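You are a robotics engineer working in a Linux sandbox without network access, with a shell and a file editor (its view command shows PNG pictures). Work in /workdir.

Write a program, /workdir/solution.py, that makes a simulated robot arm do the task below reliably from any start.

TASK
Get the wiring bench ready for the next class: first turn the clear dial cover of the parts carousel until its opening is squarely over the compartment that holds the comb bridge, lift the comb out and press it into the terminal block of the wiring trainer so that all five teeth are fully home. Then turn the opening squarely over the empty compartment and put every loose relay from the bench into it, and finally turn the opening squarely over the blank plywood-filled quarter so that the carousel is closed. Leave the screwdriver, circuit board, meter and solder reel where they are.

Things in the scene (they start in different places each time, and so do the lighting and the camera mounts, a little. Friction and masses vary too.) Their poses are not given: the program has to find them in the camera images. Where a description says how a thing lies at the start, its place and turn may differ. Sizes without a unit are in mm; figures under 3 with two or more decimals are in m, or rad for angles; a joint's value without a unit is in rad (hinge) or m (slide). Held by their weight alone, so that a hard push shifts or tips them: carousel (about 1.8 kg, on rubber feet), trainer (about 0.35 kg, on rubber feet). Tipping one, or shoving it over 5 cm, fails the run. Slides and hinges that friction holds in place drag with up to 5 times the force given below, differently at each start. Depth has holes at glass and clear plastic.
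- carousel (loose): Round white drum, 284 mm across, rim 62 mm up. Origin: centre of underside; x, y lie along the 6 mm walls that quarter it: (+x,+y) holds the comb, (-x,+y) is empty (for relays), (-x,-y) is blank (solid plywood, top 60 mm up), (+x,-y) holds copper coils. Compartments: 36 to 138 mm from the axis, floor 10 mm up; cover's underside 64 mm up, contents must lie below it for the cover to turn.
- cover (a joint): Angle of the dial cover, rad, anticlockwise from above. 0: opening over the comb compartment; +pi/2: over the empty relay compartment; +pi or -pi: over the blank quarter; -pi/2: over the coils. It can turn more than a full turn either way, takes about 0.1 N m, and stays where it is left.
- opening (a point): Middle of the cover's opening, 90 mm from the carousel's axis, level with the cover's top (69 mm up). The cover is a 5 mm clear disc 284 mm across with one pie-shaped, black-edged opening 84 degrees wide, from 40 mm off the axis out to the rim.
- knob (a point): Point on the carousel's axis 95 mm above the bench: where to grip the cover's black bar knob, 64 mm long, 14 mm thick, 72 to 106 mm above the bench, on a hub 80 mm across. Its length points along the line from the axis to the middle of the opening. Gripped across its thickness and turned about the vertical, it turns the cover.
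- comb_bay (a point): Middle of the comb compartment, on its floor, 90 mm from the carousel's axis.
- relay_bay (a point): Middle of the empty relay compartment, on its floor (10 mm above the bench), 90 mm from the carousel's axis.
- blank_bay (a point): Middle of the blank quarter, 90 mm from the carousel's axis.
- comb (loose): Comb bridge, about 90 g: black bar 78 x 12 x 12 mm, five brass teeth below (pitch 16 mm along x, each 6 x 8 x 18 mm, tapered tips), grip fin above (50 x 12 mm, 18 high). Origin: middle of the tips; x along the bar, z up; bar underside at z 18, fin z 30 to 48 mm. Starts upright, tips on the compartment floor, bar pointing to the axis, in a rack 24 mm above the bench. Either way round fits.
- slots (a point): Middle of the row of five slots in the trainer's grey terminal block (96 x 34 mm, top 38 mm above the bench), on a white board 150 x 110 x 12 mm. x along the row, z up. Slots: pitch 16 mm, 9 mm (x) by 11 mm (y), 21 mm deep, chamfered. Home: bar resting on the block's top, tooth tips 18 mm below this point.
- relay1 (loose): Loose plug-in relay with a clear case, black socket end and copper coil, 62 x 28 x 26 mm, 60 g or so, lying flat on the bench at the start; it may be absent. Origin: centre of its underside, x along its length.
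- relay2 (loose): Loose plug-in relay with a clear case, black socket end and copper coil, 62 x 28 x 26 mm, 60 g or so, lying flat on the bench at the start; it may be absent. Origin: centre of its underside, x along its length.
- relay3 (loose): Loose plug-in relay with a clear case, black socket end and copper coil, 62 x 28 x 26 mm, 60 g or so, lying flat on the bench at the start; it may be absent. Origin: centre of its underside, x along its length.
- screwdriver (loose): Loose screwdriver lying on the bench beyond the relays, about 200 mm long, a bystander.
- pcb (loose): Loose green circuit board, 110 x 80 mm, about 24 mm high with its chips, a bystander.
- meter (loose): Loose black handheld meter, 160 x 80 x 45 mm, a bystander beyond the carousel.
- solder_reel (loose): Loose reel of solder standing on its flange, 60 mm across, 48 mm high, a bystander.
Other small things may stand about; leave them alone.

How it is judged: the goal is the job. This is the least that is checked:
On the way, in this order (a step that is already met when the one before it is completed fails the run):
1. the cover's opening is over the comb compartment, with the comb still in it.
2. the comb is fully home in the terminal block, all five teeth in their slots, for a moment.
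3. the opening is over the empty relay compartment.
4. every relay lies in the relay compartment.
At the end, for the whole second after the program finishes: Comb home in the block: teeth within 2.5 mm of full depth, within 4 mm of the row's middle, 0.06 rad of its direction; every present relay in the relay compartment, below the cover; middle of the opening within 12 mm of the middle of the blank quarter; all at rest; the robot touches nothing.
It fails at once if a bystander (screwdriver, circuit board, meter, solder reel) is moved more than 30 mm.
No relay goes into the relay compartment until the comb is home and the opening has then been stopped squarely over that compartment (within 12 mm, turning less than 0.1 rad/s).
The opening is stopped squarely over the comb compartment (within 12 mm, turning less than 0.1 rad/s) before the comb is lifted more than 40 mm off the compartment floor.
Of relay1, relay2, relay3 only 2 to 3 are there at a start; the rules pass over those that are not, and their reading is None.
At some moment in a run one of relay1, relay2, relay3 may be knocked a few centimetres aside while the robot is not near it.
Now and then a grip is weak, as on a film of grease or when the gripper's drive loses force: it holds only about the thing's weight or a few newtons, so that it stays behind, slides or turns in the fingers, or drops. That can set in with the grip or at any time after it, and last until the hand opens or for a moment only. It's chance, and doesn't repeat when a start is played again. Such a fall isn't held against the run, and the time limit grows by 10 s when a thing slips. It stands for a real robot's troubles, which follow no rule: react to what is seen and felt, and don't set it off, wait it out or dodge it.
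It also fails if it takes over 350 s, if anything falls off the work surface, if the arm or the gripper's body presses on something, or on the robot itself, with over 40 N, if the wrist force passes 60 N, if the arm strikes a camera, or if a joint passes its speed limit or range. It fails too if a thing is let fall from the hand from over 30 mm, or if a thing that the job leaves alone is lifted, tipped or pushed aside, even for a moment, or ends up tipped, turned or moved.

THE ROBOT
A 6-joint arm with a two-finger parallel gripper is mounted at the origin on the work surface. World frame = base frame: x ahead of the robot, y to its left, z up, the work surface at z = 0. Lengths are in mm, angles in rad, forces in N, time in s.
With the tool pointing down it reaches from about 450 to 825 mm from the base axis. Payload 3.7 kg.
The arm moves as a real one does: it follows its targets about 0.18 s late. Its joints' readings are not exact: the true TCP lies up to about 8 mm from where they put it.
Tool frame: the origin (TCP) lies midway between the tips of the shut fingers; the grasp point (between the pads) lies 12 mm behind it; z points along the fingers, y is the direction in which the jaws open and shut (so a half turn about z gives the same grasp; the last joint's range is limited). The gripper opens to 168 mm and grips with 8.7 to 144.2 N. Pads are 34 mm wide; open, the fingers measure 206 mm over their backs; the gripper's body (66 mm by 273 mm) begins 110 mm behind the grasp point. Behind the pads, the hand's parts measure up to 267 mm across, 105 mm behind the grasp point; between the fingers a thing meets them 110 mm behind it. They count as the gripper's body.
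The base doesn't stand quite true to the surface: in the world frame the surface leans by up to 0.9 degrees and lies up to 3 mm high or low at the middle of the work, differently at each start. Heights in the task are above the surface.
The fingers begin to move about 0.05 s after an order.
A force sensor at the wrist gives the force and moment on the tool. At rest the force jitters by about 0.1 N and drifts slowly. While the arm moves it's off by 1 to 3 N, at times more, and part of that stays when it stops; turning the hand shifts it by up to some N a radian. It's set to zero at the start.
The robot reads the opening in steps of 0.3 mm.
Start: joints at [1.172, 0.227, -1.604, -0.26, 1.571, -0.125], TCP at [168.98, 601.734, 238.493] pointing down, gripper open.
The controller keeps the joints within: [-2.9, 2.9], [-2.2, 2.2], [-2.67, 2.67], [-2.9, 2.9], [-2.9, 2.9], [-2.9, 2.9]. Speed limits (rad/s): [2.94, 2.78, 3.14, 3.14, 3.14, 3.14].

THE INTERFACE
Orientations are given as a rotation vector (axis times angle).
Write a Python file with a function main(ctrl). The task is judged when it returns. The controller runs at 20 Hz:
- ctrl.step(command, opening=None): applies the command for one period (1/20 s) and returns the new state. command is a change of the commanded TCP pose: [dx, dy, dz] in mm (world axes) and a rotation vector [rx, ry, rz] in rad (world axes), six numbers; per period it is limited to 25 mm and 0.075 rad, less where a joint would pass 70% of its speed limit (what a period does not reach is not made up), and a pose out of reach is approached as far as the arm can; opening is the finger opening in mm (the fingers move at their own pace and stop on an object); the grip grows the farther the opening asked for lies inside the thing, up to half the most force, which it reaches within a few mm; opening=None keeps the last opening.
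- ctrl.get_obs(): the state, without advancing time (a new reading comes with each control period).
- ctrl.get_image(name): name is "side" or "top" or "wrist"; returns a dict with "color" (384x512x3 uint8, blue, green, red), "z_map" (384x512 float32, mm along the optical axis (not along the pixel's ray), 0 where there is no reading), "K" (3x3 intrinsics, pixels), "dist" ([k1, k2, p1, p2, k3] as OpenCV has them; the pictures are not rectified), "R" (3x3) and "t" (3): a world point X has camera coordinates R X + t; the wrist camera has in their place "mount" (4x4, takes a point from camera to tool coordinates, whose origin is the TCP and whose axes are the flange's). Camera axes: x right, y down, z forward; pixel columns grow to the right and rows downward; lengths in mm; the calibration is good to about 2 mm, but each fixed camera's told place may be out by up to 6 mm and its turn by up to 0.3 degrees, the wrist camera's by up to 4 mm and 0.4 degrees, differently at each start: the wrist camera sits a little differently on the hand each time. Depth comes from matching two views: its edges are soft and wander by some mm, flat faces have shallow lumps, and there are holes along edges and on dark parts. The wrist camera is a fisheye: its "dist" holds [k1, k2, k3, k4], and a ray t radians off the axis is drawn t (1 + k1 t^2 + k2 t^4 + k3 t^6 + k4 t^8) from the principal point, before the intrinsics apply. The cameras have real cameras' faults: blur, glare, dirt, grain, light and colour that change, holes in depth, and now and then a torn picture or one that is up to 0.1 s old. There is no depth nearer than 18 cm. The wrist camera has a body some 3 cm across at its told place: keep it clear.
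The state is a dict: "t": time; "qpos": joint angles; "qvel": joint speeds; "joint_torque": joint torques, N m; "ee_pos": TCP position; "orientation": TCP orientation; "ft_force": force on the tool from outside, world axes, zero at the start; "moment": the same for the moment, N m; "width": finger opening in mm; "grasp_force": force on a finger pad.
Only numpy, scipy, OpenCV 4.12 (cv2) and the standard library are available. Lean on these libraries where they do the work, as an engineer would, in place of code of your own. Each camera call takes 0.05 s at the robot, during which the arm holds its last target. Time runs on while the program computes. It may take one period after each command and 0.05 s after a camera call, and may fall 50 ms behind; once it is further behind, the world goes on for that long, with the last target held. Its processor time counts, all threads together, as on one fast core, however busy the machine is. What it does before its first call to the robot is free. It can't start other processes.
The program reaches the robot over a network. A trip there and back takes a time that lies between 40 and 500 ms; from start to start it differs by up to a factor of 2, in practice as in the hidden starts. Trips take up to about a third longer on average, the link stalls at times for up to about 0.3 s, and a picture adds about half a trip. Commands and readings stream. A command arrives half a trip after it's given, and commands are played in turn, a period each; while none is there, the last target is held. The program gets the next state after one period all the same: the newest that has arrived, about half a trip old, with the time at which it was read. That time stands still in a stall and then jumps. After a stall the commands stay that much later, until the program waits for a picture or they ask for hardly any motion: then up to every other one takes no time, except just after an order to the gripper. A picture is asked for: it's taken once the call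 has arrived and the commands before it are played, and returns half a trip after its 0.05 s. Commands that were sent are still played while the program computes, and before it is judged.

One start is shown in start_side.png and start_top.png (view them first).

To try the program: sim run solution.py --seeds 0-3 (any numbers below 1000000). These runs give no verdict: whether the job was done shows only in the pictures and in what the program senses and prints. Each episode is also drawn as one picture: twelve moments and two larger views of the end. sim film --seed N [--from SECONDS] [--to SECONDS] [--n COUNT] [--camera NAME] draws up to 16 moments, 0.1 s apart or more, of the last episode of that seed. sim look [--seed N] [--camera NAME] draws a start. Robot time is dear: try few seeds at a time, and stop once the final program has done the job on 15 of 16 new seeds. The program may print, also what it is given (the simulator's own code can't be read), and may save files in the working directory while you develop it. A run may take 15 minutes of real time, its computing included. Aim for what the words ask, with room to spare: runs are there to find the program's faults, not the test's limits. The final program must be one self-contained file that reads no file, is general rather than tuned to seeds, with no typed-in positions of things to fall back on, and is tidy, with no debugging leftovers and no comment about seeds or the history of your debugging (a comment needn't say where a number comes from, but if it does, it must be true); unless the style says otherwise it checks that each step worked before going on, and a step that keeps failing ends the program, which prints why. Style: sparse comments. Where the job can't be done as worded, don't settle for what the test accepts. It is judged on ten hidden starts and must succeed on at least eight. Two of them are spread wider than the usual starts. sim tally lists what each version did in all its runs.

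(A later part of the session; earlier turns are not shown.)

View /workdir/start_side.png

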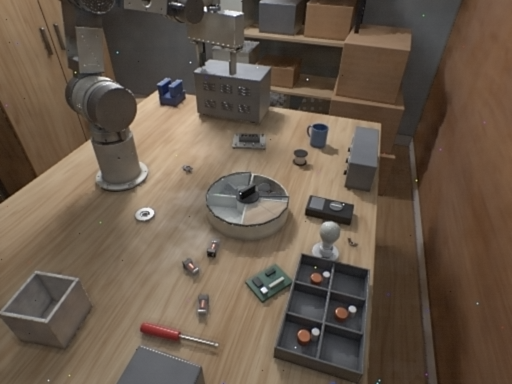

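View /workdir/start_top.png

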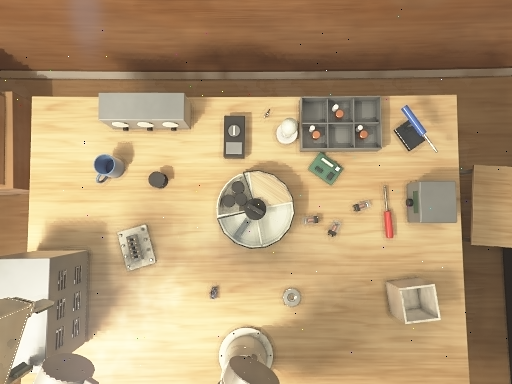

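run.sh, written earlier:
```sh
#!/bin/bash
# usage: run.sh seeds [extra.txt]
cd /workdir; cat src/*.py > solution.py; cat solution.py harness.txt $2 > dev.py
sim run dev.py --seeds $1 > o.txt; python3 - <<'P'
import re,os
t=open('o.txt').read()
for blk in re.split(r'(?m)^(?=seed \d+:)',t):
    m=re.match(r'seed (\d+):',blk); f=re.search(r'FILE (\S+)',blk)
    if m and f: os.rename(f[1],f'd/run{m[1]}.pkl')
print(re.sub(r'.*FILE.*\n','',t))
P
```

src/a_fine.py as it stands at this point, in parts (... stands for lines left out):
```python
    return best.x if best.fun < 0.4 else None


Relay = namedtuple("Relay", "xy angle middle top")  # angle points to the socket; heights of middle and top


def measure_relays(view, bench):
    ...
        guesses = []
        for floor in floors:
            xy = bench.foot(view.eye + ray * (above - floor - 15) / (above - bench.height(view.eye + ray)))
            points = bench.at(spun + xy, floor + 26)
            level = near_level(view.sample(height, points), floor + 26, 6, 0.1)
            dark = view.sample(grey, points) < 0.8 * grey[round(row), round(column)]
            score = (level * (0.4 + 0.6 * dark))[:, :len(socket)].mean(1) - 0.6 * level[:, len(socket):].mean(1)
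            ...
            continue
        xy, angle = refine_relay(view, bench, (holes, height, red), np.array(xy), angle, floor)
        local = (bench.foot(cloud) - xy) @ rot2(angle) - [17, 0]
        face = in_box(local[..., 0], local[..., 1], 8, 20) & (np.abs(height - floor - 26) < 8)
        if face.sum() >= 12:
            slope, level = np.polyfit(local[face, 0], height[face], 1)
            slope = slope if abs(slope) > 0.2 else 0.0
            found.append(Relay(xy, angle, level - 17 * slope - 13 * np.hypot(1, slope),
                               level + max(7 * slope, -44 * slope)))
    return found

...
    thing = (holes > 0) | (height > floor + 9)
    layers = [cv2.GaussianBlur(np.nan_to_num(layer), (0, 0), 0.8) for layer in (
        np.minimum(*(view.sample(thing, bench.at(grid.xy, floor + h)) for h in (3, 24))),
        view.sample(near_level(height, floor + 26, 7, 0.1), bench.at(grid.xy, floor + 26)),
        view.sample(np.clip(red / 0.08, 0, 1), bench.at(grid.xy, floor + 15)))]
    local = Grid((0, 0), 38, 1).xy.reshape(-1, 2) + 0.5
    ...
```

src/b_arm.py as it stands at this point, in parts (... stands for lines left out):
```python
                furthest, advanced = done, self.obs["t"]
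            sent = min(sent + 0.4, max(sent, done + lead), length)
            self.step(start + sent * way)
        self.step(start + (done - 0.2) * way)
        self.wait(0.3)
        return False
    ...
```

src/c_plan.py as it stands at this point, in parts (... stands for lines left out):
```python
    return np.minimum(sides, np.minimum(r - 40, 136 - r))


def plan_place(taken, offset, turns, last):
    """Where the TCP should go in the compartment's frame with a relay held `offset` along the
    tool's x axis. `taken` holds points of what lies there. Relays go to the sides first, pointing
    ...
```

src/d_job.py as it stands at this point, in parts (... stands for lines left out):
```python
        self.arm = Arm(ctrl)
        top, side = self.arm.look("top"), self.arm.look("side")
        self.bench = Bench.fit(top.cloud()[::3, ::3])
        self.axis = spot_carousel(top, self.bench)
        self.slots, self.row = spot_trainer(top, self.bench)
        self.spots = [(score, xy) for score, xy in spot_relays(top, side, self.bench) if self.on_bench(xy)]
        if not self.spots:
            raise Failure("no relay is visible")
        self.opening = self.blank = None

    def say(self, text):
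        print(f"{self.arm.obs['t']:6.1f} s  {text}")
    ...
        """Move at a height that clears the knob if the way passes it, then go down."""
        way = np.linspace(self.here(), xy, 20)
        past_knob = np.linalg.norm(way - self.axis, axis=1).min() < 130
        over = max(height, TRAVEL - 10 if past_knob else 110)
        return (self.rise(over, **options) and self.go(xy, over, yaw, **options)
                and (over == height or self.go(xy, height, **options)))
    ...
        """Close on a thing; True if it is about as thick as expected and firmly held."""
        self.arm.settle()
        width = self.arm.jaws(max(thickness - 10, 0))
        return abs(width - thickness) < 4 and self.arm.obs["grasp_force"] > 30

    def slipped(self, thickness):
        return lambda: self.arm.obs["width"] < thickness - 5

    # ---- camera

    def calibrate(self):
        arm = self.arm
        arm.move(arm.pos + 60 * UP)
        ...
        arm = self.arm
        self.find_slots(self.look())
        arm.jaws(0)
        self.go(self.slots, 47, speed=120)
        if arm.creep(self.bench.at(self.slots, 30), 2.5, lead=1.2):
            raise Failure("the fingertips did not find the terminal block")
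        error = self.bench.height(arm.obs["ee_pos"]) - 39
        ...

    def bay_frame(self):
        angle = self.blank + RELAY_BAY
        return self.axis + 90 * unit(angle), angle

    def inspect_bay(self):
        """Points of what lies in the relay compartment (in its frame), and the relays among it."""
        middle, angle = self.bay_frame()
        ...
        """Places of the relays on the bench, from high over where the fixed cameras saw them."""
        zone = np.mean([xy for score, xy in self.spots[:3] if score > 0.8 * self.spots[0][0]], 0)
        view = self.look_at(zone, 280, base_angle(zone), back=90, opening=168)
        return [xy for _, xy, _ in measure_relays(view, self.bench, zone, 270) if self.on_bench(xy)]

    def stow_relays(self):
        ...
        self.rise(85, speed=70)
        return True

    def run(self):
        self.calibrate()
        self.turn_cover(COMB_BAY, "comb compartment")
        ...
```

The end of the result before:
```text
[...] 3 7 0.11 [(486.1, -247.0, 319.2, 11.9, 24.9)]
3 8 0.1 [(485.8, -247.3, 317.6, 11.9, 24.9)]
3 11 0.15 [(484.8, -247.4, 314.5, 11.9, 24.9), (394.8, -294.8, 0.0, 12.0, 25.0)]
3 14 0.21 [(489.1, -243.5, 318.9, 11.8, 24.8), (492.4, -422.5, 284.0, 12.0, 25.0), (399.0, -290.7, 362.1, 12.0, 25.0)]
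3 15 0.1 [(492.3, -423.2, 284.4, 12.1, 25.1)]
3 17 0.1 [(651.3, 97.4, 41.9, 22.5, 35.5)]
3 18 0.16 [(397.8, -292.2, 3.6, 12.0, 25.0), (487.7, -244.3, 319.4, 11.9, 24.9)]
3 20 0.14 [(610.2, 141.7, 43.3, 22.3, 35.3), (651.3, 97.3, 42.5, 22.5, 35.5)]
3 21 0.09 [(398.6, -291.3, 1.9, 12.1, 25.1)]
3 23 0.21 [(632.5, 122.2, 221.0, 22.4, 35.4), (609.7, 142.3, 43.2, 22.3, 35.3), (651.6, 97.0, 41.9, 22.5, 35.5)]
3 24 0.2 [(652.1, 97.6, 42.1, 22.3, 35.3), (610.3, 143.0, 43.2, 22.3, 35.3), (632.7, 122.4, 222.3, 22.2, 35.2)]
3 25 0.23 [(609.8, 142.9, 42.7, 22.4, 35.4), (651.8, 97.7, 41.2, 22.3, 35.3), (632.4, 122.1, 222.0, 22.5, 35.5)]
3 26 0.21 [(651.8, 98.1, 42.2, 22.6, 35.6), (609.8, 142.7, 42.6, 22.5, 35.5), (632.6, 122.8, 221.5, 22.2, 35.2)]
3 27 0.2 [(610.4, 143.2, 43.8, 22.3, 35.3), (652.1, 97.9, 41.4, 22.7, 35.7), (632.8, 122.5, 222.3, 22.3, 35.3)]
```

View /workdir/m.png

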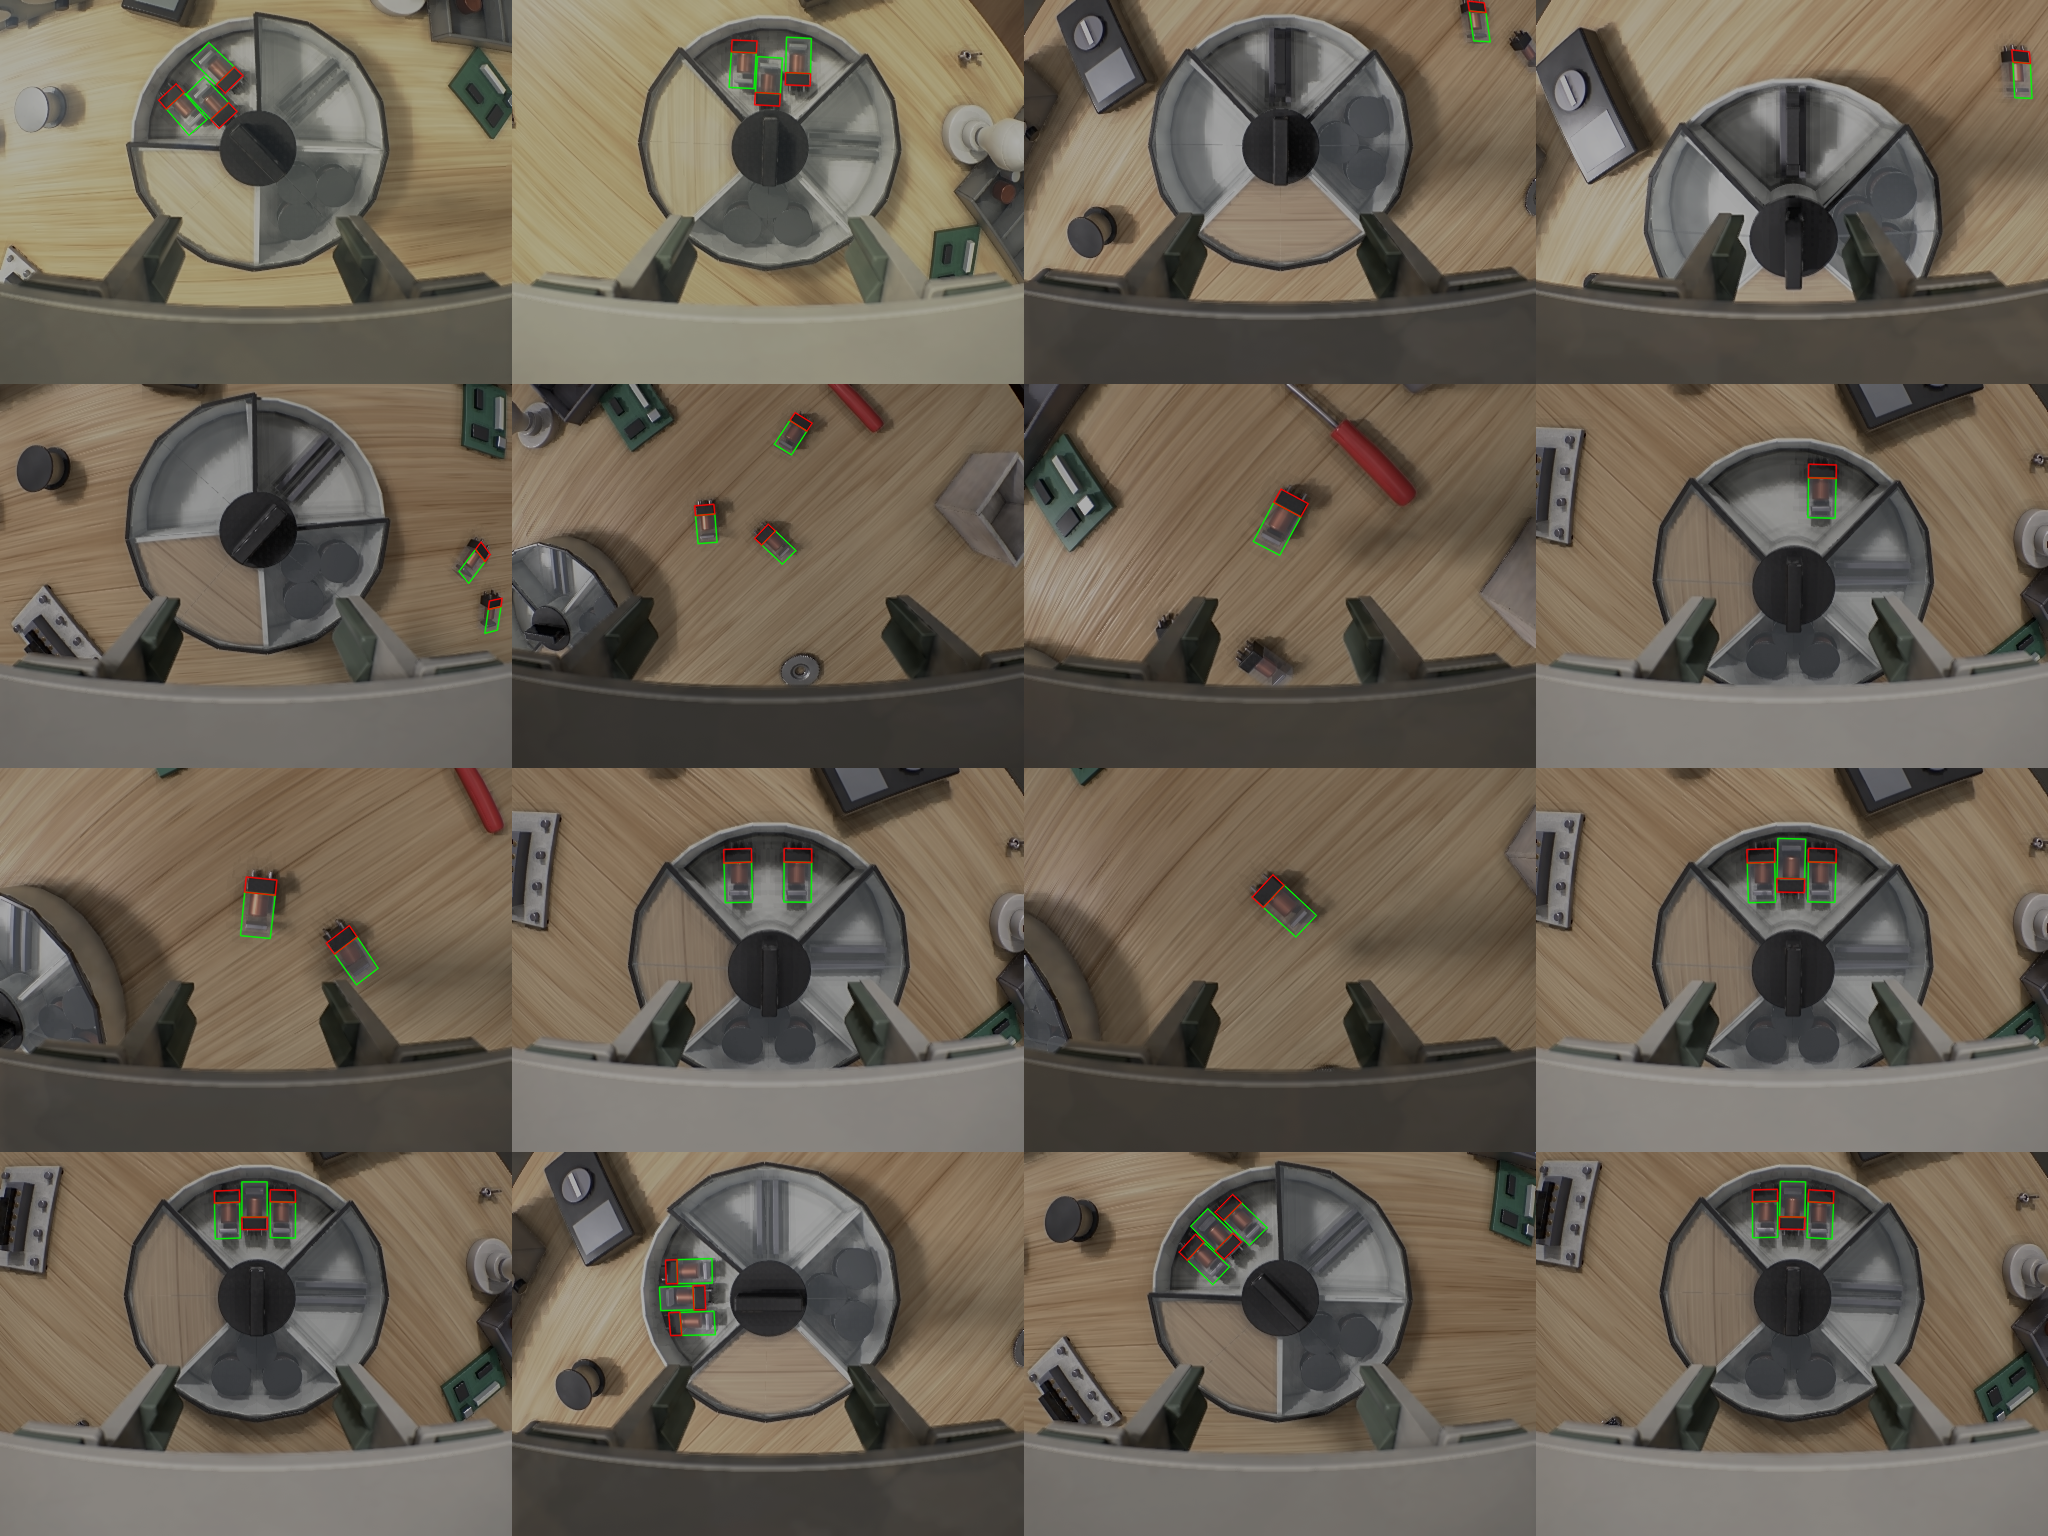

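```bash
cd /workdir; python3 - <<'E'
s=open('src/a_fine.py').read()
s=s.replace('''            points = bench.at(spun + xy, floor + 26)
            level = near_level(view.sample(height, points), floor + 26, 6, 0.1)''','''            points = bench.at(spun + xy, floor + 25)
            level = near_level(view.sample(height, points), floor + 25, 6, 0.1)''')
s=s.replace("(np.abs(height - floor - 26) < 8)","(np.abs(height - floor - 25) < 8)")
s=s.replace("view.sample(near_level(height, floor + 26, 7, 0.1), bench.at(grid.xy, floor + 26))","view.sample(near_level(height, floor + 25, 7, 0.1), bench.at(grid.xy, floor + 25))")
s=s.replace('''        if face.sum() >= 12:
''','''        case = bench.at((box_points(28, 20, 4) - [8, 0])[None] @ rot2(angle).T + xy, floor + 20)
        if face.sum() >= 12 and (view.sample(holes, case) < 0.5).mean() < 0.15:
''')
s=s.replace('''level - 17 * slope - 13 * np.hypot(1, slope),
                               level + max(''','''level - 17 * slope - 12 * np.hypot(1, slope),
                               level + 1 + max(''')
s=s.replace('''Relay = namedtuple("Relay", "xy angle middle top")  # angle points to the socket; heights of middle and top
''','''Relay = namedtuple("Relay", "xy angle middle top")  # angle points to the socket; middle and top are heights


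def outline(relay):
    return box_points(62, 28, 1.5) @ rot2(relay.angle).T + relay.xy
''')
open('src/a_fine.py','w').write(s)

s=open('src/b_arm.py').read()
s=s.replace("(done - 0.2) * way","(done - 0.6) * way")
open('src/b_arm.py','w').write(s)

s=open('src/c_plan.py').read()
i=s.index("def plan_place")
s=s[:i]+'''def plan_grip(relay, obstacles, favourite):
    """Grip across a relay, `favourite` off its middle if there is room, or else over its ends.
    Returns the room left, the place, the yaw, the opening and the thickness gripped."""
    yaw, grips = easy_yaw(relay.xy, relay.angle), []
    for shift in favourite * np.array([1, 0, -1, 2, -2, 3, -3]):
        for opening in (44, 39, 35):
            xy = relay.xy + shift * unit(yaw)
            room = finger_room(obstacles, xy, yaw, opening)
            grips.append((min(room, 4) - 0.05 * abs(shift - favourite), room, xy, yaw, opening, 27))
    if max(grip[1] for grip in grips) < 1.5:
        yaw = easy_yaw(relay.xy, relay.angle + PI / 2)
        for shift in (0, 7, -7, 14, -14):
            for opening in (76, 69):
                xy = relay.xy + shift * unit(yaw)
                room = finger_room(obstacles, xy, yaw, opening)
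                grips.append((min(room, 4) - 0.05 * abs(shift), room, xy, yaw, opening, 60))
    return max(grips, key=lambda grip: grip[0])[1:]


def plan_place(stowed, offset, turns):
    """Where the TCP should go, in the compartment's frame, with a relay held `offset` along the
    tool's x axis. Relays go to the sides first, pointing at the axis, the last between them.
    Returns the place, the turn, the level to stand on, and whether the fingers fit beside it."""
    grid, margin = Grid((90, 0), 105, 1), 55
    tcp = grid.xy[margin:-margin, margin:-margin]
    others = np.full((grid.n, grid.n), 99.0)
    for relay in stowed:
        others = np.minimum(others, box_distance((grid.xy - relay.xy) @ rot2(relay.angle), 0, 62, 28))
    walls = bay_wall_distance(grid.xy)
    both = np.minimum(others, walls)

    def least(field, points):
        cells = np.round(points).astype(int) + margin
        return np.min([field[j:j + len(tcp), i:i + len(tcp)] for i, j in cells], 0)

    def hand(turn):
        return box_points(PAD, RELEASE + 2 * FINGER, 9) @ rot2(turn).T

    last, plans = len(stowed) == 2, []
    for turn in turns:
        relay = (box_points(62, 28, 9) + [np.clip(offset, -20, 20), 0]) @ rot2(turn).T
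        room = np.minimum(least(both, relay), least(walls, hand(turn)))
        score = (np.minimum(room, 6 if last else 2.3) + 0.01 * room + (not last) * 0.04 * np.abs(tcp[..., 1])
                 + 0.002 * tcp[..., 0] - min(4 * abs(wrap(turn, PI)), 1.5) - 0.05 * abs(wrap(turn - turns[0])))
        at = peak(score)
        plans.append((score[at], room[at], tcp[at], turn, 10.0, least(others, hand(turn))[at] > 2.5))
    best = max(plans, key=lambda plan: plan[0])
    if best[1] > 0.5:
        return best[2:]

    # A fallen relay can block the floor; two layers still pass under the cover.
    plans = []
    for relay in stowed:
        for turn in turns:
            for shift in (0, 6, -6):
                place = relay.xy + (shift - offset) * unit(turn)
                room = bay_wall_distance(np.vstack([hand(turn), box_points(62, 28) @ rot2(turn).T
                                                    + offset * unit(turn)]) + place).min()
                if room > 1.5 and relay.top < 37.3:
                    plans.append((min(room, 4) - abs(wrap(turn - relay.angle, PI)) - 0.1 * abs(shift),
                                  place, turn, 36.0, True))
    if not plans:
        raise Failure("there is no room left in the relay compartment")
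    return max(plans, key=lambda plan: plan[0])[1:]
'''
open('src/c_plan.py','w').write(s)

s=open('src/d_job.py').read()
s=s.replace("over = max(height, TRAVEL - 10 if past_knob else 110)","over = max(height, TRAVEL if past_knob else 115)")
s=s.replace("2.5, lead=1.2)","2.5, lead=1.0)").replace("self.go(self.slots, 47, speed=120)","self.go(self.slots, 46, speed=120)")
s=s.replace('''if self.on_bench(xy)]
        if not self.spots:''','''
                      if np.linalg.norm(xy - self.axis) > 150]
        if not self.spots:''').replace("self.bench) \n","self.bench)\n")
s=s.replace('''        self.opening = self.blank = None
''','''        self.floor_map = Grid((450, 0), 800, 8)
        self.clutter = np.nan_to_num(self.floor_map.heights(top, self.bench))
        self.opening = self.blank = None
        self.leads, self.stowed, self.relay_count = [], [], 2
''')
s=s.replace('''        return abs(width - thickness) < 4 and self.arm.obs["grasp_force"] > 30''','''        return abs(width - thickness) < 3 + 0.07 * thickness and self.arm.obs["grasp_force"] > 30''')
s=s.replace('''    # ---- camera

''','''    def free_spot(self, room):
        """A nearby place on the bench, well within reach, that nothing is near."""
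        xy = self.floor_map.xy
        clear = ndimage.distance_transform_edt(np.abs(ndimage.median_filter(self.clutter, 3)) < 9) * 8
        for lead in self.leads:
            clear = np.minimum(clear, np.linalg.norm(xy - lead, axis=-1) - 35)
        clear = np.minimum(clear, np.linalg.norm(xy - self.axis, axis=-1) - 145)
        reach = np.linalg.norm(xy, axis=-1)
        score = np.minimum(clear, room) - 0.05 * np.linalg.norm(xy - self.here(), axis=-1)
        return xy[peak(np.where((reach > 450) & (reach < 720) & (xy[..., 0] > 150), score, -np.inf))]

    def set_down(self, xy, yaw, start, end):
        """Lower what is held until it meets the bench, and let go."""
        self.travel(xy, start, yaw, speed=200)
        self.arm.creep(self.bench.at(xy, end), 3, lead=2.0)
        self.arm.jaws(self.arm.obs["width"] + 16)

    # ---- camera

''')
i=s.index("    def inspect_bay"); j=s.index("    def run(self")
s=s[:i]+'''    def in_bay(self, relay):
        """The relay as seen from the relay compartment's frame, or None if it is not stowed there."""
        angle = self.bay_frame()[1]
        local = relay._replace(xy=(relay.xy - self.axis) @ rot2(angle), angle=relay.angle - angle)
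        return local if bay_wall_distance(local.xy) > 3 and relay.top < 63.2 else None

    def loose_relays(self, view):
        """The relays in a picture that are not stowed; each is kept as a lead to follow."""
        loose = [r for r in measure_relays(view, self.bench) if not self.in_bay(r)
                 and (r.middle < 30 if np.linalg.norm(r.xy - self.axis) > 175 else
                      r.middle > 70 or np.linalg.norm(r.xy - self.axis) > 140
                      or abs(wrap(np.arctan2(*(r.xy - self.axis)[::-1]) - self.bay_frame()[1])) < PI / 4)]
        self.leads = [r.xy for r in loose] + [
            lead for lead in self.leads if all(np.linalg.norm(lead - r.xy) > 35 for r in loose)]
        return loose

    def inspect_bay(self):
        middle, angle = self.bay_frame()
        for _ in range(2):
            view = self.look_at(middle, 160, easy_yaw(middle, angle), back=85, opening=110)
            found = measure_dial(view, self.bench, self.axis)
            if found and abs(wrap(found[2] - self.blank)) < 0.05:
                self.axis, self.opening, self.blank = found
                break
        self.stowed = [r for r in map(self.in_bay, measure_relays(view, self.bench)) if r]
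        self.loose_relays(view)
        self.say(f"{len(self.stowed)} in the relay compartment {[(r.xy, round(np.degrees(wrap(r.angle,PI))), round(r.top,1)) for r in self.stowed]}")

    def survey_relays(self):
        """Look over the part of the bench where the fixed cameras saw relays."""
        zone = np.mean([xy for score, xy in self.spots[:3] if score > 0.8 * self.spots[0][0]], 0)
        loose = self.loose_relays(self.look_at(zone, 260, base_angle(zone), back=250, opening=168))
        self.relay_count = min(3, max(self.relay_count, len(self.stowed) + len(loose)))

    def search_near(self, xy):
        return self.loose_relays(self.look_at(xy, 230, base_angle(xy), back=130, opening=168))

    def stow_relays(self):
        self.survey_relays()
        self.leads += [xy for score, xy in self.spots
                       if score > 1.3 and all(np.linalg.norm(xy - lead) > 80 for lead in self.leads)]
        for _ in range(14):
            if len(self.stowed) >= 3:
                return
            if not self.leads:
                self.survey_relays()
            if not self.leads and len(self.stowed) < self.relay_count:
                self.search_near(self.axis)
                self.inspect_bay()
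            if not self.leads:
                if len(self.stowed) < self.relay_count:
                    raise Failure("a relay is missing")
                return
            lead = min(self.leads, key=lambda xy: np.linalg.norm(xy - self.axis))
            self.leads = [xy for xy in self.leads if xy is not lead]
            view = self.look_at(lead, 120, base_angle(lead), back=70, opening=90)
            near = [r for r in self.loose_relays(view) if np.linalg.norm(r.xy - lead) < 50]
            if near:
                relay = min(near, key=lambda r: np.linalg.norm(r.xy - lead))
                self.leads = [xy for xy in self.leads if xy is not relay.xy]
                self.fetch(relay, view)
        raise Failure("the relays could not all be stowed")

    def obstacles(self, view, relay):
        """Points around a relay that a fingertip must not come down on."""
        cloud = view.cloud()
        tall = ndimage.binary_opening((self.bench.height(cloud) > relay.middle - 4) & view.unhidden())
        points = self.bench.foot(cloud[tall])
        points = [points[box_distance((points - relay.xy) @ rot2(relay.angle), 0, 62, 28) > 4]]
        points += [outline(r) for r in measure_relays(view, self.bench)
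                   if np.linalg.norm(r.xy - relay.xy) > 5 and r.top > relay.middle - 2]
        if relay.middle < 73:
            points.append(ring(self.axis, [138, 143], 400)[1].reshape(-1, 2))
        return np.vstack(points)

    def fetch(self, relay, view):
        arm = self.arm
        middle, bay = self.bay_frame()
        favourite = 5 * np.cos(easy_yaw(middle, bay) - bay)
        room, xy, yaw, opening, thickness = plan_grip(relay, self.obstacles(view, relay), favourite)
        self.say(f"relay {relay} grip {room, opening, thickness}")
        if room < 0.5:
            raise Failure("there is no room for the fingers beside a relay")
        self.go(xy, max(self.height(), 115), yaw, opening=opening)
        self.go(xy, relay.top + 15, speed=150)
        arm.settle()
        self.go(xy, relay.middle, speed=60 if room > 3 else 25)
        if not self.grip(thickness):
            self.say("the relay was not gripped")
            arm.jaws(opening)
            return self.leads.append(relay.xy)
        watch = self.slipped(thickness - 2)
        offset = (relay.xy - xy) @ unit(yaw)
        socket = np.array([offset + 17 * np.cos(relay.angle - yaw), 12])
        if self.rise(relay.middle + 30, speed=60, watch=watch):
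            if thickness < 40 and relay.top - relay.middle < 16 and self.place(offset, socket, watch):
                return self.inspect_bay()
        if watch():
            self.say("the relay slipped out")
            return self.search_near(self.bench.foot(arm.obs["ee_pos"]))
        self.say("setting the relay down to grip it anew")
        spot = self.free_spot(70)
        self.set_down(spot, easy_yaw(spot, arm.yaw), 52, 10)
        self.leads.append(spot)

    def place(self, offset, socket, watch):
        """Carry the held relay into its compartment; False if it left its place in the fingers."""
        arm = self.arm
        middle, bay = self.bay_frame()
        turns = easy_yaw(middle, bay) - bay + np.radians(np.arange(0, 360, 9))
        turns = [t for t in turns if abs(wrap(base_angle(middle) - bay - t)) < 2.6]
        place, turn, level, deep = plan_place(self.stowed, offset, turns)
        self.say(f"place {place} {np.degrees(turn)} {level} {deep}")
        entry = place * [1, 0.85 if deep and level < 20 else 1]
        place, entry = (self.axis + p @ rot2(bay).T for p in (place, entry))
        if not self.travel(entry, 105, easy_yaw(place, bay + turn, 2 * PI), speed=200, watch=watch):
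            return False
        seen = measure_held_socket(self.look())
        self.say(f"socket {seen} expected {socket}")
        if watch() or seen is None or (np.abs(seen - socket) > [5, 4]).any():
            return False
        highest = max([level] + [r.top for r in self.stowed])
        self.go(entry, max(highest, 36) + RELAY_GRIP + 7, speed=50)
        self.go(place, max(highest, 36) + RELAY_GRIP + 3, speed=30)
        if deep:
            self.go(place, level + RELAY_GRIP + 3, speed=40)
        arm.creep(self.bench.at(place, level + RELAY_GRIP - 3 if deep else highest + 1.5))
        self.say(f"down {self.bench.height(arm.obs['ee_pos'])} {arm.obs['ft_force']} {arm.obs['width']}")
        arm.jaws(RELEASE)
        self.rise(85, speed=70)
        return True

'''+s[j:]
s=s.replace('''        return self.axis + 90 * unit(angle), angle

    def on_bench''','''XX''')
open('src/d_job.py','w').write(s)
E
time ./run.sh 4-11
```

```text
seed 4: ran (192.14 s, 3.3 s of it while the program computed)
  peaks (forces smoothed over 0.04 s; joint_speed as a share of its limit): {'wrist_N': 24.31, 'joint_speed': 0.36}
  printed:
      14.4 s  camera calibrated from 3 views, misfit 0.12 mm
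      23.9 s  camera height corrected by 1.8 mm
      27.6 s  opening is 144.5 degrees from the comb compartment
      44.4 s  opening is 0.0 degrees from the comb compartment
      47.1 s  comb (array([467.6 ,   8.58]), 3.394665479660034, array([58.37, 58.16]))
      58.0 s  held [ -0.36 -27.39   0.  ] 11.665999999999999
      68.8 s  teeth are 17.1 mm in
      73.2 s  comb (array([424.23, 272.89]), 0.9135734438896179, array([68.28, 68.36]))
      73.2 s  comb stands 0.4 mm proud, 1.4 mm off the row's middle
      77.0 s  opening is 90.0 degrees from the relay compartment
      89.5 s  opening is 0.5 degrees from the relay compartment
      96.5 s  relay Relay(xy=array([ 484.54, -210.34]), angle=5.205479394922264, middle=13.042542554075514, top=26.042542554075514) grip (71.61131930899467, 44, 27)
     103.3 s  place [ 98. -32.] 0.0 10.0 True
     107.7 s  socket [13.49 12.76] expected [12. 12.]
     113.7 s  down 23.09980333593816 [-0.98  1.25  6.5 ] 27.63
     118.8 s  1 in the relay compartment [(array([ 93.79, -31.3 ]), 1, 36.4)]
     122.5 s  relay Relay(xy=array([ 521.74, -380.49]), angle=4.750695870679359, middle=12.924092476149024, top=25.924092476149024) grip (91.57647631993022, 44, 27)
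     129.4 s  place [98. 32.] 0.0 10.0 True
     134.8 s  socket [13.6  12.68] expected [12. 12.]
     141.1 s  down 22.913587769917022 [-2.38  1.58 16.82] 27.63
     146.1 s  2 in the relay compartment [(array([93.09, 32.  ]), 0, 36.2), (array([ 93.85, -30.99]), 1, 36.5)]
     150.4 s  relay Relay(xy=array([ 338.17, -402.55]), angle=2.106256259491327, middle=13.04102606762563, top=26.04102606762563) grip (93.86175267377929, 44, 27)
     156.5 s  place [79.  1.] 0.0 10.0 False
     162.5 s  socket [-22.22  13.06] expected [-22.  12.]
     170.8 s  down 38.34528307624032 [ 0.81  0.6  -1.03] 27.63
     175.5 s  3 in the relay compartment [(array([93.26, 31.98]), 0, 36.2), (array([75.08, -1.94]), 1, 36.5), (array([ 94.13, -31.76]), 2, 36.5)]
     178.2 s  opening is 90.5 degrees from the blank quarter
     190.6 s  opening is -0.5 degrees from the blank quarter
     190.6 s  done
seed 5: ran (208.62 s, 3.88 s of it while the program computed)
  peaks (forces smoothed over 0.04 s; joint_speed as a share of its limit): {'wrist_N': 40.9, 'joint_speed': 0.36}
  printed:
      15.6 s  camera calibrated from 3 views, misfit 0.05 mm
      26.8 s  camera height corrected by 0.1 mm
      30.7 s  opening is 111.5 degrees from the comb compartment
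      46.8 s  opening is 0.5 degrees from the comb compartment
      49.6 s  comb (array([454.  ,  82.24]), 2.8448867797851562, array([58.47, 58.21]))
      61.4 s  held [ -0.21 -27.28  -0.  ] 11.665999999999999
      73.1 s  teeth are 16.7 mm in
      77.5 s  comb (array([472.95, 364.94]), 3.0311031341552734, array([68.3 , 68.29]))
      77.5 s  comb stands 0.3 mm proud, 1.0 mm off the row's middle
      81.5 s  opening is 90.5 degrees from the relay compartment
      94.1 s  opening is 1.0 degrees from the relay compartment
     101.2 s  relay Relay(xy=array([ 464.06, -222.02]), angle=4.460628799272433, middle=13.10058269937398, top=26.10058269937398) grip (86.40290428410681, 44, 27)
     108.6 s  place [ 98. -32.] 180.0 10.0 True
     115.2 s  socket [23.49 12.69] expected [22. 12.]
     121.6 s  down 22.832257722946498 [-5.04  0.56 21.79] 27.63
     128.3 s  1 in the relay compartment [(array([ 90.7 , -32.51]), -1, 36.5)]
     132.2 s  relay Relay(xy=array([ 601.68, -383.44]), angle=2.445340187935985, middle=13.018012853385208, top=26.01801285338521) grip (89.74826874323517, 44, 27)
     138.8 s  place [98. 32.] 180.0 10.0 True
     144.4 s  socket [-11.71  12.78] expected [-12.  12.]
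     150.5 s  down 22.974614829976737 [-1.64  0.17  5.68] 27.63
     156.8 s  2 in the relay compartment [(array([90.63, 31.49]), -1, 36.3), (array([ 90.35, -32.28]), 0, 36.3)]
     161.1 s  relay Relay(xy=array([ 431.31, -344.77]), angle=3.4312252219416215, middle=13.029038285741137, top=26.029038285741137) grip (60.89067522739214, 44, 27)
     168.2 s  place [105.  -1.] 180.0 10.0 False
     173.7 s  socket [-12.47  12.71] expected [-12.  12.]
     182.5 s  down 38.040804262539964 [-0.27 -0.13 -0.7 ] 27.63
     188.6 s  3 in the relay compartment [(array([91.04, 31.71]), -1, 36.1), (array([102.27,  -3.64]), -2, 36.3), (array([ 90.35, -32.75]), -2, 36.4)]
     191.7 s  opening is 90.5 degrees from the blank quarter
     207.0 s  opening is 0.5 degrees from the blank quarter
     207.0 s  done
seed 6: ran (199.96 s, 4.57 s of it while the program computed)
  peaks (forces smoothed over 0.04 s; joint_speed as a share of its limit): {'wrist_N': 17.98, 'joint_speed': 0.36}
  printed:
      14.3 s  camera calibrated from 3 views, misfit 0.12 mm
      25.4 s  camera height corrected by -4.0 mm
      28.6 s  opening is 133.5 degrees from the comb compartment
      44.1 s  opening is 0.0 degrees from the comb compartment
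      46.7 s  comb (array([435.16,  58.8 ]), 3.988077402114868, array([58.24, 58.18]))
      57.0 s  held [ -1.61 -27.77   0.  ] 11.665999999999999
      65.4 s  teeth are 16.8 mm in
      69.2 s  comb (array([442.1 , 360.05]), 0.40375182032585144, array([68.7 , 68.26]))
      69.2 s  comb stands 0.7 mm proud, 0.7 mm off the row's middle
      72.5 s  opening is 90.0 degrees from the relay compartment
      85.5 s  opening is 0.5 degrees from the relay compartment
      92.1 s  relay Relay(xy=array([ 418.76, -175.11]), angle=6.1538949840548, middle=13.026202272042362, top=26.02620227204236) grip (29.077000463046463, 44, 27)
      98.5 s  place [ 98. -32.] 0.0 10.0 True
     103.3 s  socket [12.84 13.38] expected [12. 12.]
     108.9 s  down 22.48435648366094 [-3.79  0.22 13.44] 27.63
     113.5 s  1 in the relay compartment [(array([ 92.7 , -30.81]), 1, 36.2)]
     116.8 s  relay Relay(xy=array([ 494.21, -221.36]), angle=2.1303279897828595, middle=13.19190504226102, top=26.19190504226102) grip (85.82589994026172, 44, 27)
     122.1 s  the relay was not gripped
     125.6 s  relay Relay(xy=array([ 494.88, -221.23]), angle=2.1354161138181995, middle=13.070236580282888, top=26.070236580282888) grip (85.5875901222, 44, 27)
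     131.8 s  place [98. 32.] 0.0 10.0 True
     136.9 s  socket [-21.26  12.5 ] expected [-22.  12.]
     142.5 s  down 23.464362579807947 [-1.47 -0.03 10.32] 27.63
     147.1 s  2 in the relay compartment [(array([ 92.77, -30.96]), 1, 36.3), (array([92.5 , 32.33]), 1, 36.3)]
     150.8 s  relay Relay(xy=array([ 487.88, -359.87]), angle=3.362185334354494, middle=12.952098754756229, top=25.95209875475623) grip (97.36829464345382, 44, 27)
     156.4 s  the relay was not gripped
     160.4 s  relay Relay(xy=array([ 487.86, -358.84]), angle=3.3623591392877588, middle=13.03309998142069, top=26.03309998142069) grip (98.59907942854458, 44, 27)
     167.0 s  place [106.   1.] 0.0 10.0 False
     172.5 s  socket [-22.93  12.43] expected [-22.  12.]
     179.8 s  down 38.13076574568121 [-0.04 -0.41 -0.84] 27.63
     184.1 s  3 in the relay compartment [(array([92.41, 32.49]), 0, 36.4), (array([101.56,  -2.47]), 1, 36.4), (array([ 92.6 , -31.67]), 0, 36.2)]
     186.6 s  opening is 90.0 degrees from the blank quarter
     198.5 s  opening is -1.0 degrees from the blank quarter
     198.5 s  done
seed 7: ran (200.47 s, 4.12 s of it while the program computed)
  peaks (forces smoothed over 0.04 s; joint_speed as a share of its limit): {'wrist_N': 21.58, 'joint_speed': 0.35}
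  printed:
      14.4 s  camera calibrated from 3 views, misfit 0.05 mm
      24.5 s  camera height corrected by -2.0 mm
      28.1 s  opening is 72.5 degrees from the comb compartment
      42.3 s  opening is 0.0 degrees from the comb compartment
      44.8 s  comb (array([582.79, -63.04]), 5.340707302093506, array([58.12, 58.56]))
      49.0 s  the comb was not gripped
      52.7 s  comb (array([583.59, -63.84]), 5.320707321166992, array([58.26, 58.55]))
      56.9 s  the comb was not gripped
      60.9 s  comb (array([583.59, -63.84]), 5.320707321166992, array([58.21, 58.37]))
      72.4 s  held [ -0.28 -27.14   0.  ] 11.665999999999999
      80.9 s  teeth are 16.6 mm in
      84.7 s  comb (array([399.66, 303.35]), 2.63305926322937, array([68.53, 68.11]))
      84.7 s  comb stands 0.5 mm proud, 0.4 mm off the row's middle
      88.5 s  opening is 90.0 degrees from the relay compartment
     100.2 s  opening is 0.5 degrees from the relay compartment
     105.8 s  relay Relay(xy=array([ 387.99, -164.74]), angle=4.213597079794872, middle=13.020704163280346, top=26.020704163280346) grip (5.92339512255262, 44, 27)
     113.1 s  place [ 95. -30.] -1.2722218725854067e-14 10.0 True
     119.0 s  socket [18.2  12.97] expected [17. 12.]
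     124.5 s  down 23.105701977184204 [-2.57 -0.56  9.1 ] 27.63
     129.2 s  1 in the relay compartment [(array([ 96.98, -27.32]), 0, 36.4)]
     132.7 s  relay Relay(xy=array([ 590.41, -327.35]), angle=4.330563037507735, middle=12.879266423321997, top=25.879266423321997) grip (59.93311926406518, 44, 27)
     139.7 s  place [97. 32.] 1.2722218725854067e-14 10.0 True
     145.4 s  socket [13.8  12.65] expected [12. 12.]
     151.0 s  down 23.037662772874377 [-2.58 -1.    8.59] 27.63
     155.6 s  2 in the relay compartment [(array([93.77, 33.81]), -1, 36.3), (array([ 96.75, -27.41]), 0, 36.6)]
     159.2 s  relay Relay(xy=array([ 456.91, -421.27]), angle=1.2852075082872012, middle=12.979079583424937, top=25.979079583424937) grip (27.357456059314778, 44, 27)
     165.8 s  place [103.   3.] -6.3611093629270335e-15 10.0 False
     172.1 s  socket [-21.22  12.82] expected [-22.  12.]
     179.5 s  down 38.399065147951696 [-0.12 -0.25 -1.07] 27.63
     183.9 s  3 in the relay compartment [(array([93.91, 33.85]), 0, 36.4), (array([102.46,   0.83]), 0, 36.5), (array([ 96.68, -27.72]), 1, 36.4)]
     186.4 s  opening is 90.5 degrees from the blank quarter
     199.0 s  opening is 0.0 degrees from the blank quarter
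     199.0 s  done
seed 8: ran (187.72 s, 3.86 s of it while the program computed)
  peaks (forces smoothed over 0.04 s; joint_speed as a share of its limit): {'wrist_N': 35.39, 'joint_speed': 0.36}
  printed:
      14.2 s  camera calibrated from 3 views, misfit 0.06 mm
      24.3 s  camera height corrected by -2.4 mm
      28.0 s  opening is -176.5 degrees from the comb compartment
      42.7 s  opening is 0.0 degrees from the comb compartment
      45.2 s  comb (array([495.76, 212.02]), 2.5718138217926025, array([58.56, 58.13]))
      55.7 s  held [  0.23 -27.25  -0.  ] 11.665999999999999
      64.3 s  teeth are 17.0 mm in
      68.0 s  comb (array([367.62, 399.82]), 2.486495018005371, array([68.55, 68.  ]))
      68.0 s  comb stands 0.6 mm proud, 1.1 mm off the row's middle
      71.8 s  opening is 90.0 degrees from the relay compartment
      83.8 s  opening is 0.5 degrees from the relay compartment
      89.7 s  relay Relay(xy=array([ 441.4 , -134.56]), angle=0.17293213637340787, middle=13.121546537977142, top=26.121546537977142) grip (74.15905632357618, 44, 27)
      96.2 s  place [ 98. -32.] 180.0 10.0 True
     100.8 s  socket [22.55 12.67] expected [22. 12.]
     106.3 s  down 23.16220387621968 [ 0.36 -0.01  8.47] 27.63
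     110.9 s  1 in the relay compartment [(array([ 92.46, -34.85]), -1, 36.2)]
     116.2 s  relay Relay(xy=array([ 612.18, -279.73]), angle=3.3699152807090336, middle=12.89874300545922, top=25.89874300545922) grip (18.40101332052437, 44, 27)
     122.7 s  place [98. 32.] 180.0 10.0 True
     128.1 s  socket [-10.75   9.38] expected [-12.  12.]
     135.9 s  down 29.95062733063987 [ 5.73  0.33 20.87] 27.63
     140.3 s  2 in the relay compartment [(array([92.09, 33.18]), 0, 36.2), (array([ 92.35, -35.03]), -2, 36.3)]
     143.8 s  relay Relay(xy=array([ 524.81, -438.  ]), angle=1.7138004840062933, middle=13.102553510552369, top=26.10255351055237) grip (78.75900067277416, 44, 27)
     149.9 s  place [96. -1.] 180.0 10.0 False
     156.3 s  socket [-11.77  12.57] expected [-12.  12.]
     163.5 s  down 38.28704431798075 [ 0.42  0.12 -0.86] 27.63
     168.9 s  3 in the relay compartment [(array([91.73, 32.5 ]), 0, 36.2), (array([ 92.02, -35.72]), -1, 36.2), (array([94.49, -4.07]), 0, 36.5)]
     171.7 s  opening is 90.5 degrees from the blank quarter
     186.2 s  opening is 1.0 degrees from the blank quarter
     186.2 s  done
seed 9: ran (174.41 s, 4.03 s of it while the program computed)
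  peaks (forces smoothed over 0.04 s; joint_speed as a share of its limit): {'wrist_N': 17.07, 'joint_speed': 0.36}
  printed:
      14.2 s  camera calibrated from 3 views, misfit 0.05 mm
      25.0 s  camera height corrected by -3.0 mm
      29.2 s  opening is 79.0 degrees from the comb compartment
      42.2 s  opening is 0.0 degrees from the comb compartment
      44.6 s  comb (array([660.83,  64.49]), 0.9461110234260559, array([58.3 , 57.99]))
      55.7 s  held [ -0.4  -28.14  -0.01] 11.665999999999999
      64.7 s  teeth are 17.4 mm in
      68.6 s  comb (array([431.83, 396.76]), 0.8887293934822083, array([68.44, 67.91]))
      68.6 s  comb stands 0.4 mm proud, 0.9 mm off the row's middle
      72.8 s  opening is 90.0 degrees from the relay compartment
      86.5 s  opening is 1.0 degrees from the relay compartment
      92.4 s  relay Relay(xy=array([ 415.57, -215.18]), angle=1.824505260657518, middle=12.765111631096424, top=25.765111631096424) grip (94.23784424764027, 44, 27)
      97.9 s  the relay was not gripped
     101.7 s  relay Relay(xy=array([ 415.94, -215.33]), angle=1.821183506847551, middle=12.747203175890736, top=25.747203175890736) grip (94.09310659122369, 44, 27)
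     108.5 s  place [ 98. -32.] 180.0 10.0 True
     113.6 s  socket [-11.26  12.5 ] expected [-12.  12.]
     119.3 s  down 23.042834252492675 [-2.98  0.07 10.49] 27.63
     125.1 s  1 in the relay compartment [(array([ 93.14, -32.22]), 0, 36.1)]
     128.5 s  relay Relay(xy=array([ 417.97, -429.29]), angle=6.169124872952705, middle=12.925406161435784, top=25.925406161435784) grip (7.3878825726563555, 44, 27)
     135.0 s  place [98. 32.] 180.0 10.0 True
     141.2 s  socket [23.39  8.33] expected [22. 12.]
     148.3 s  down 27.763265613041185 [-3.24  1.08 14.67] 27.63
     154.2 s  2 in the relay compartment [(array([93.87, 31.91]), 0, 36.2), (array([ 93.46, -32.51]), 0, 36.0)]
     160.8 s  opening is 91.0 degrees from the blank quarter
     172.8 s  opening is 0.0 degrees from the blank quarter
     172.8 s  done
seed 10: ran (183.17 s, 4.57 s of it while the program computed)
  peaks (forces smoothed over 0.04 s; joint_speed as a share of its limit): {'wrist_N': 16.15, 'joint_speed': 0.36}
  printed:
      14.4 s  camera calibrated from 3 views, misfit 0.25 mm
      23.1 s  camera height corrected by 1.0 mm
      27.0 s  opening is 153.0 degrees from the comb compartment
      42.6 s  opening is 0.5 degrees from the comb compartment
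      47.4 s  comb (array([ 453.31, -109.44]), 4.647669315338135, array([58.34, 58.67]))
      58.8 s  held [ -0.14 -27.26   0.  ] 11.665999999999999
      67.2 s  teeth are 17.0 mm in
      71.0 s  comb (array([487.72, 358.96]), 0.5661147832870483, array([68.45, 68.54]))
      71.0 s  comb stands 0.5 mm proud, 0.9 mm off the row's middle
      75.0 s  opening is 90.0 degrees from the relay compartment
      88.1 s  opening is 0.0 degrees from the relay compartment
      93.0 s  relay Relay(xy=array([ 489.86, -324.49]), angle=4.020994224900228, middle=12.917865998354614, top=25.917865998354614) grip (16.467507093631834, 44, 27)
     100.2 s  place [ 98. -32.] -1.5902773407317584e-15 10.0 True
     105.5 s  socket [13.28 13.83] expected [12. 12.]
     111.5 s  down 22.188166171437842 [ 2.17 -0.2   6.93] 27.63
     116.2 s  1 in the relay compartment [(array([ 93.33, -30.69]), 1, 36.4)]
     119.6 s  relay Relay(xy=array([ 421.94, -336.08]), angle=2.4597649685028706, middle=12.887877199207807, top=25.887877199207807) grip (72.18654328505997, 44, 27)
     125.6 s  place [98. 32.] 4.770832022195275e-15 10.0 True
     130.9 s  socket [-21.88  13.07] expected [-22.  12.]
     136.8 s  down 22.795395858272137 [-3.7   0.14 16.54] 27.63
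     141.4 s  2 in the relay compartment [(array([93.29, 33.54]), 0, 36.4), (array([ 93.53, -30.26]), 0, 36.5)]
     144.8 s  relay Relay(xy=array([ 624.51, -339.44]), angle=6.038151123438574, middle=13.062531384918703, top=26.062531384918703) grip (14.73432324067357, 44, 27)
     151.0 s  place [105.   2.] -3.1805546814635168e-15 10.0 False
     156.2 s  socket [12.96 12.63] expected [12. 12.]
     163.0 s  down 38.471060962337724 [ 0.22 -0.   -0.58] 27.63
     167.5 s  3 in the relay compartment [(array([93.14, 34.08]), 2, 36.4), (array([ 93.45, -30.38]), 0, 36.5), (array([103.95,   5.24]), 3, 36.4)]
     169.9 s  opening is 90.0 degrees from the blank quarter
     181.7 s  opening is 0.0 degrees from the blank quarter
     181.7 s  done
seed 11: ran (176.28 s, 3.57 s of it while the program computed)
  peaks (forces smoothed over 0.04 s; joint_speed as a share of its limit): {'wrist_N': 24.86, 'joint_speed': 0.37}
  printed:
      13.4 s  camera calibrated from 3 views, misfit 0.36 mm
      22.7 s  camera height corrected by 0.5 mm
      26.2 s  opening is 48.5 degrees from the comb compartment
      37.6 s  opening is 0.5 degrees from the comb compartment
      40.0 s  comb (array([ 474.39, -145.72]), 4.090250492095947, array([58.28, 58.47]))
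      51.2 s  held [ -1.87 -28.05  -0.  ] 11.665999999999999
      59.8 s  teeth are 16.7 mm in
      63.5 s  comb (array([406.88, 226.97]), 0.3230612277984619, array([68.17, 68.57]))
      63.5 s  comb stands 0.6 mm proud, 0.8 mm off the row's middle
      67.2 s  opening is 90.0 degrees from the relay compartment
      80.3 s  opening is 0.5 degrees from the relay compartment
      85.5 s  relay Relay(xy=array([ 509.18, -289.78]), angle=1.0418292781706986, middle=13.068102720193778, top=26.068102720193778) grip (46.29527929831556, 44, 27)
      92.5 s  place [ 98. -32.] 6.3611093629270335e-15 10.0 True
      97.3 s  socket [-21.62   8.4 ] expected [-22.  12.]
     104.4 s  down 27.929358949657143 [-2.35  1.52 17.76] 27.63
     108.9 s  1 in the relay compartment [(array([ 93.5 , -31.33]), 0, 36.3)]
     112.3 s  relay Relay(xy=array([ 368.61, -267.15]), angle=5.848061504704601, middle=12.952514575323228, top=25.952514575323228) grip (61.34243693056474, 44, 27)
     118.5 s  place [98. 32.] 0.0 10.0 True
     123.5 s  socket [13.12 12.9 ] expected [12. 12.]
     129.1 s  down 22.594208377226096 [-2.79  0.68 11.65] 27.63
     133.7 s  2 in the relay compartment [(array([ 93.63, -31.1 ]), 0, 36.6), (array([92.37, 33.42]), 0, 36.6)]
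     136.9 s  relay Relay(xy=array([ 585.54, -361.1 ]), angle=0.932841683063343, middle=12.95253180303299, top=25.95253180303299) grip (30.36372480225787, 44, 27)
     144.1 s  place [105.   1.] 0.0 10.0 False
     148.9 s  socket [-21.79  12.58] expected [-22.  12.]
     156.0 s  down 38.41284952989342 [-0.15 -0.18  0.5 ] 27.63
     160.5 s  3 in the relay compartment [(array([103.25,  -1.32]), 0, 36.4), (array([92.63, 33.44]), 1, 36.4), (array([ 93.53, -32.  ]), -1, 36.4)]
     162.8 s  opening is 90.5 degrees from the blank quarter
     174.8 s  opening is 0.5 degrees from the blank quarter
     174.8 s  done
seed 4 drawn, picture: /workdir/pics/film_30_4.png
seed 5 drawn, picture: /workdir/pics/film_30_5.png
seed 6 drawn, picture: /workdir/pics/film_30_6.png
seed 7 drawn, picture: /workdir/pics/film_30_7.png
seed 8 drawn, picture: /workdir/pics/film_30_8.png
seed 9 drawn, picture: /workdir/pics/film_30_9.png
seed 10 drawn, picture: /workdir/pics/film_30_10.png
seed 11 drawn, picture: /workdir/pics/film_30_11.png
8 run


real	7m18.906s
user	0m0.066s
sys	0m0.025s
```

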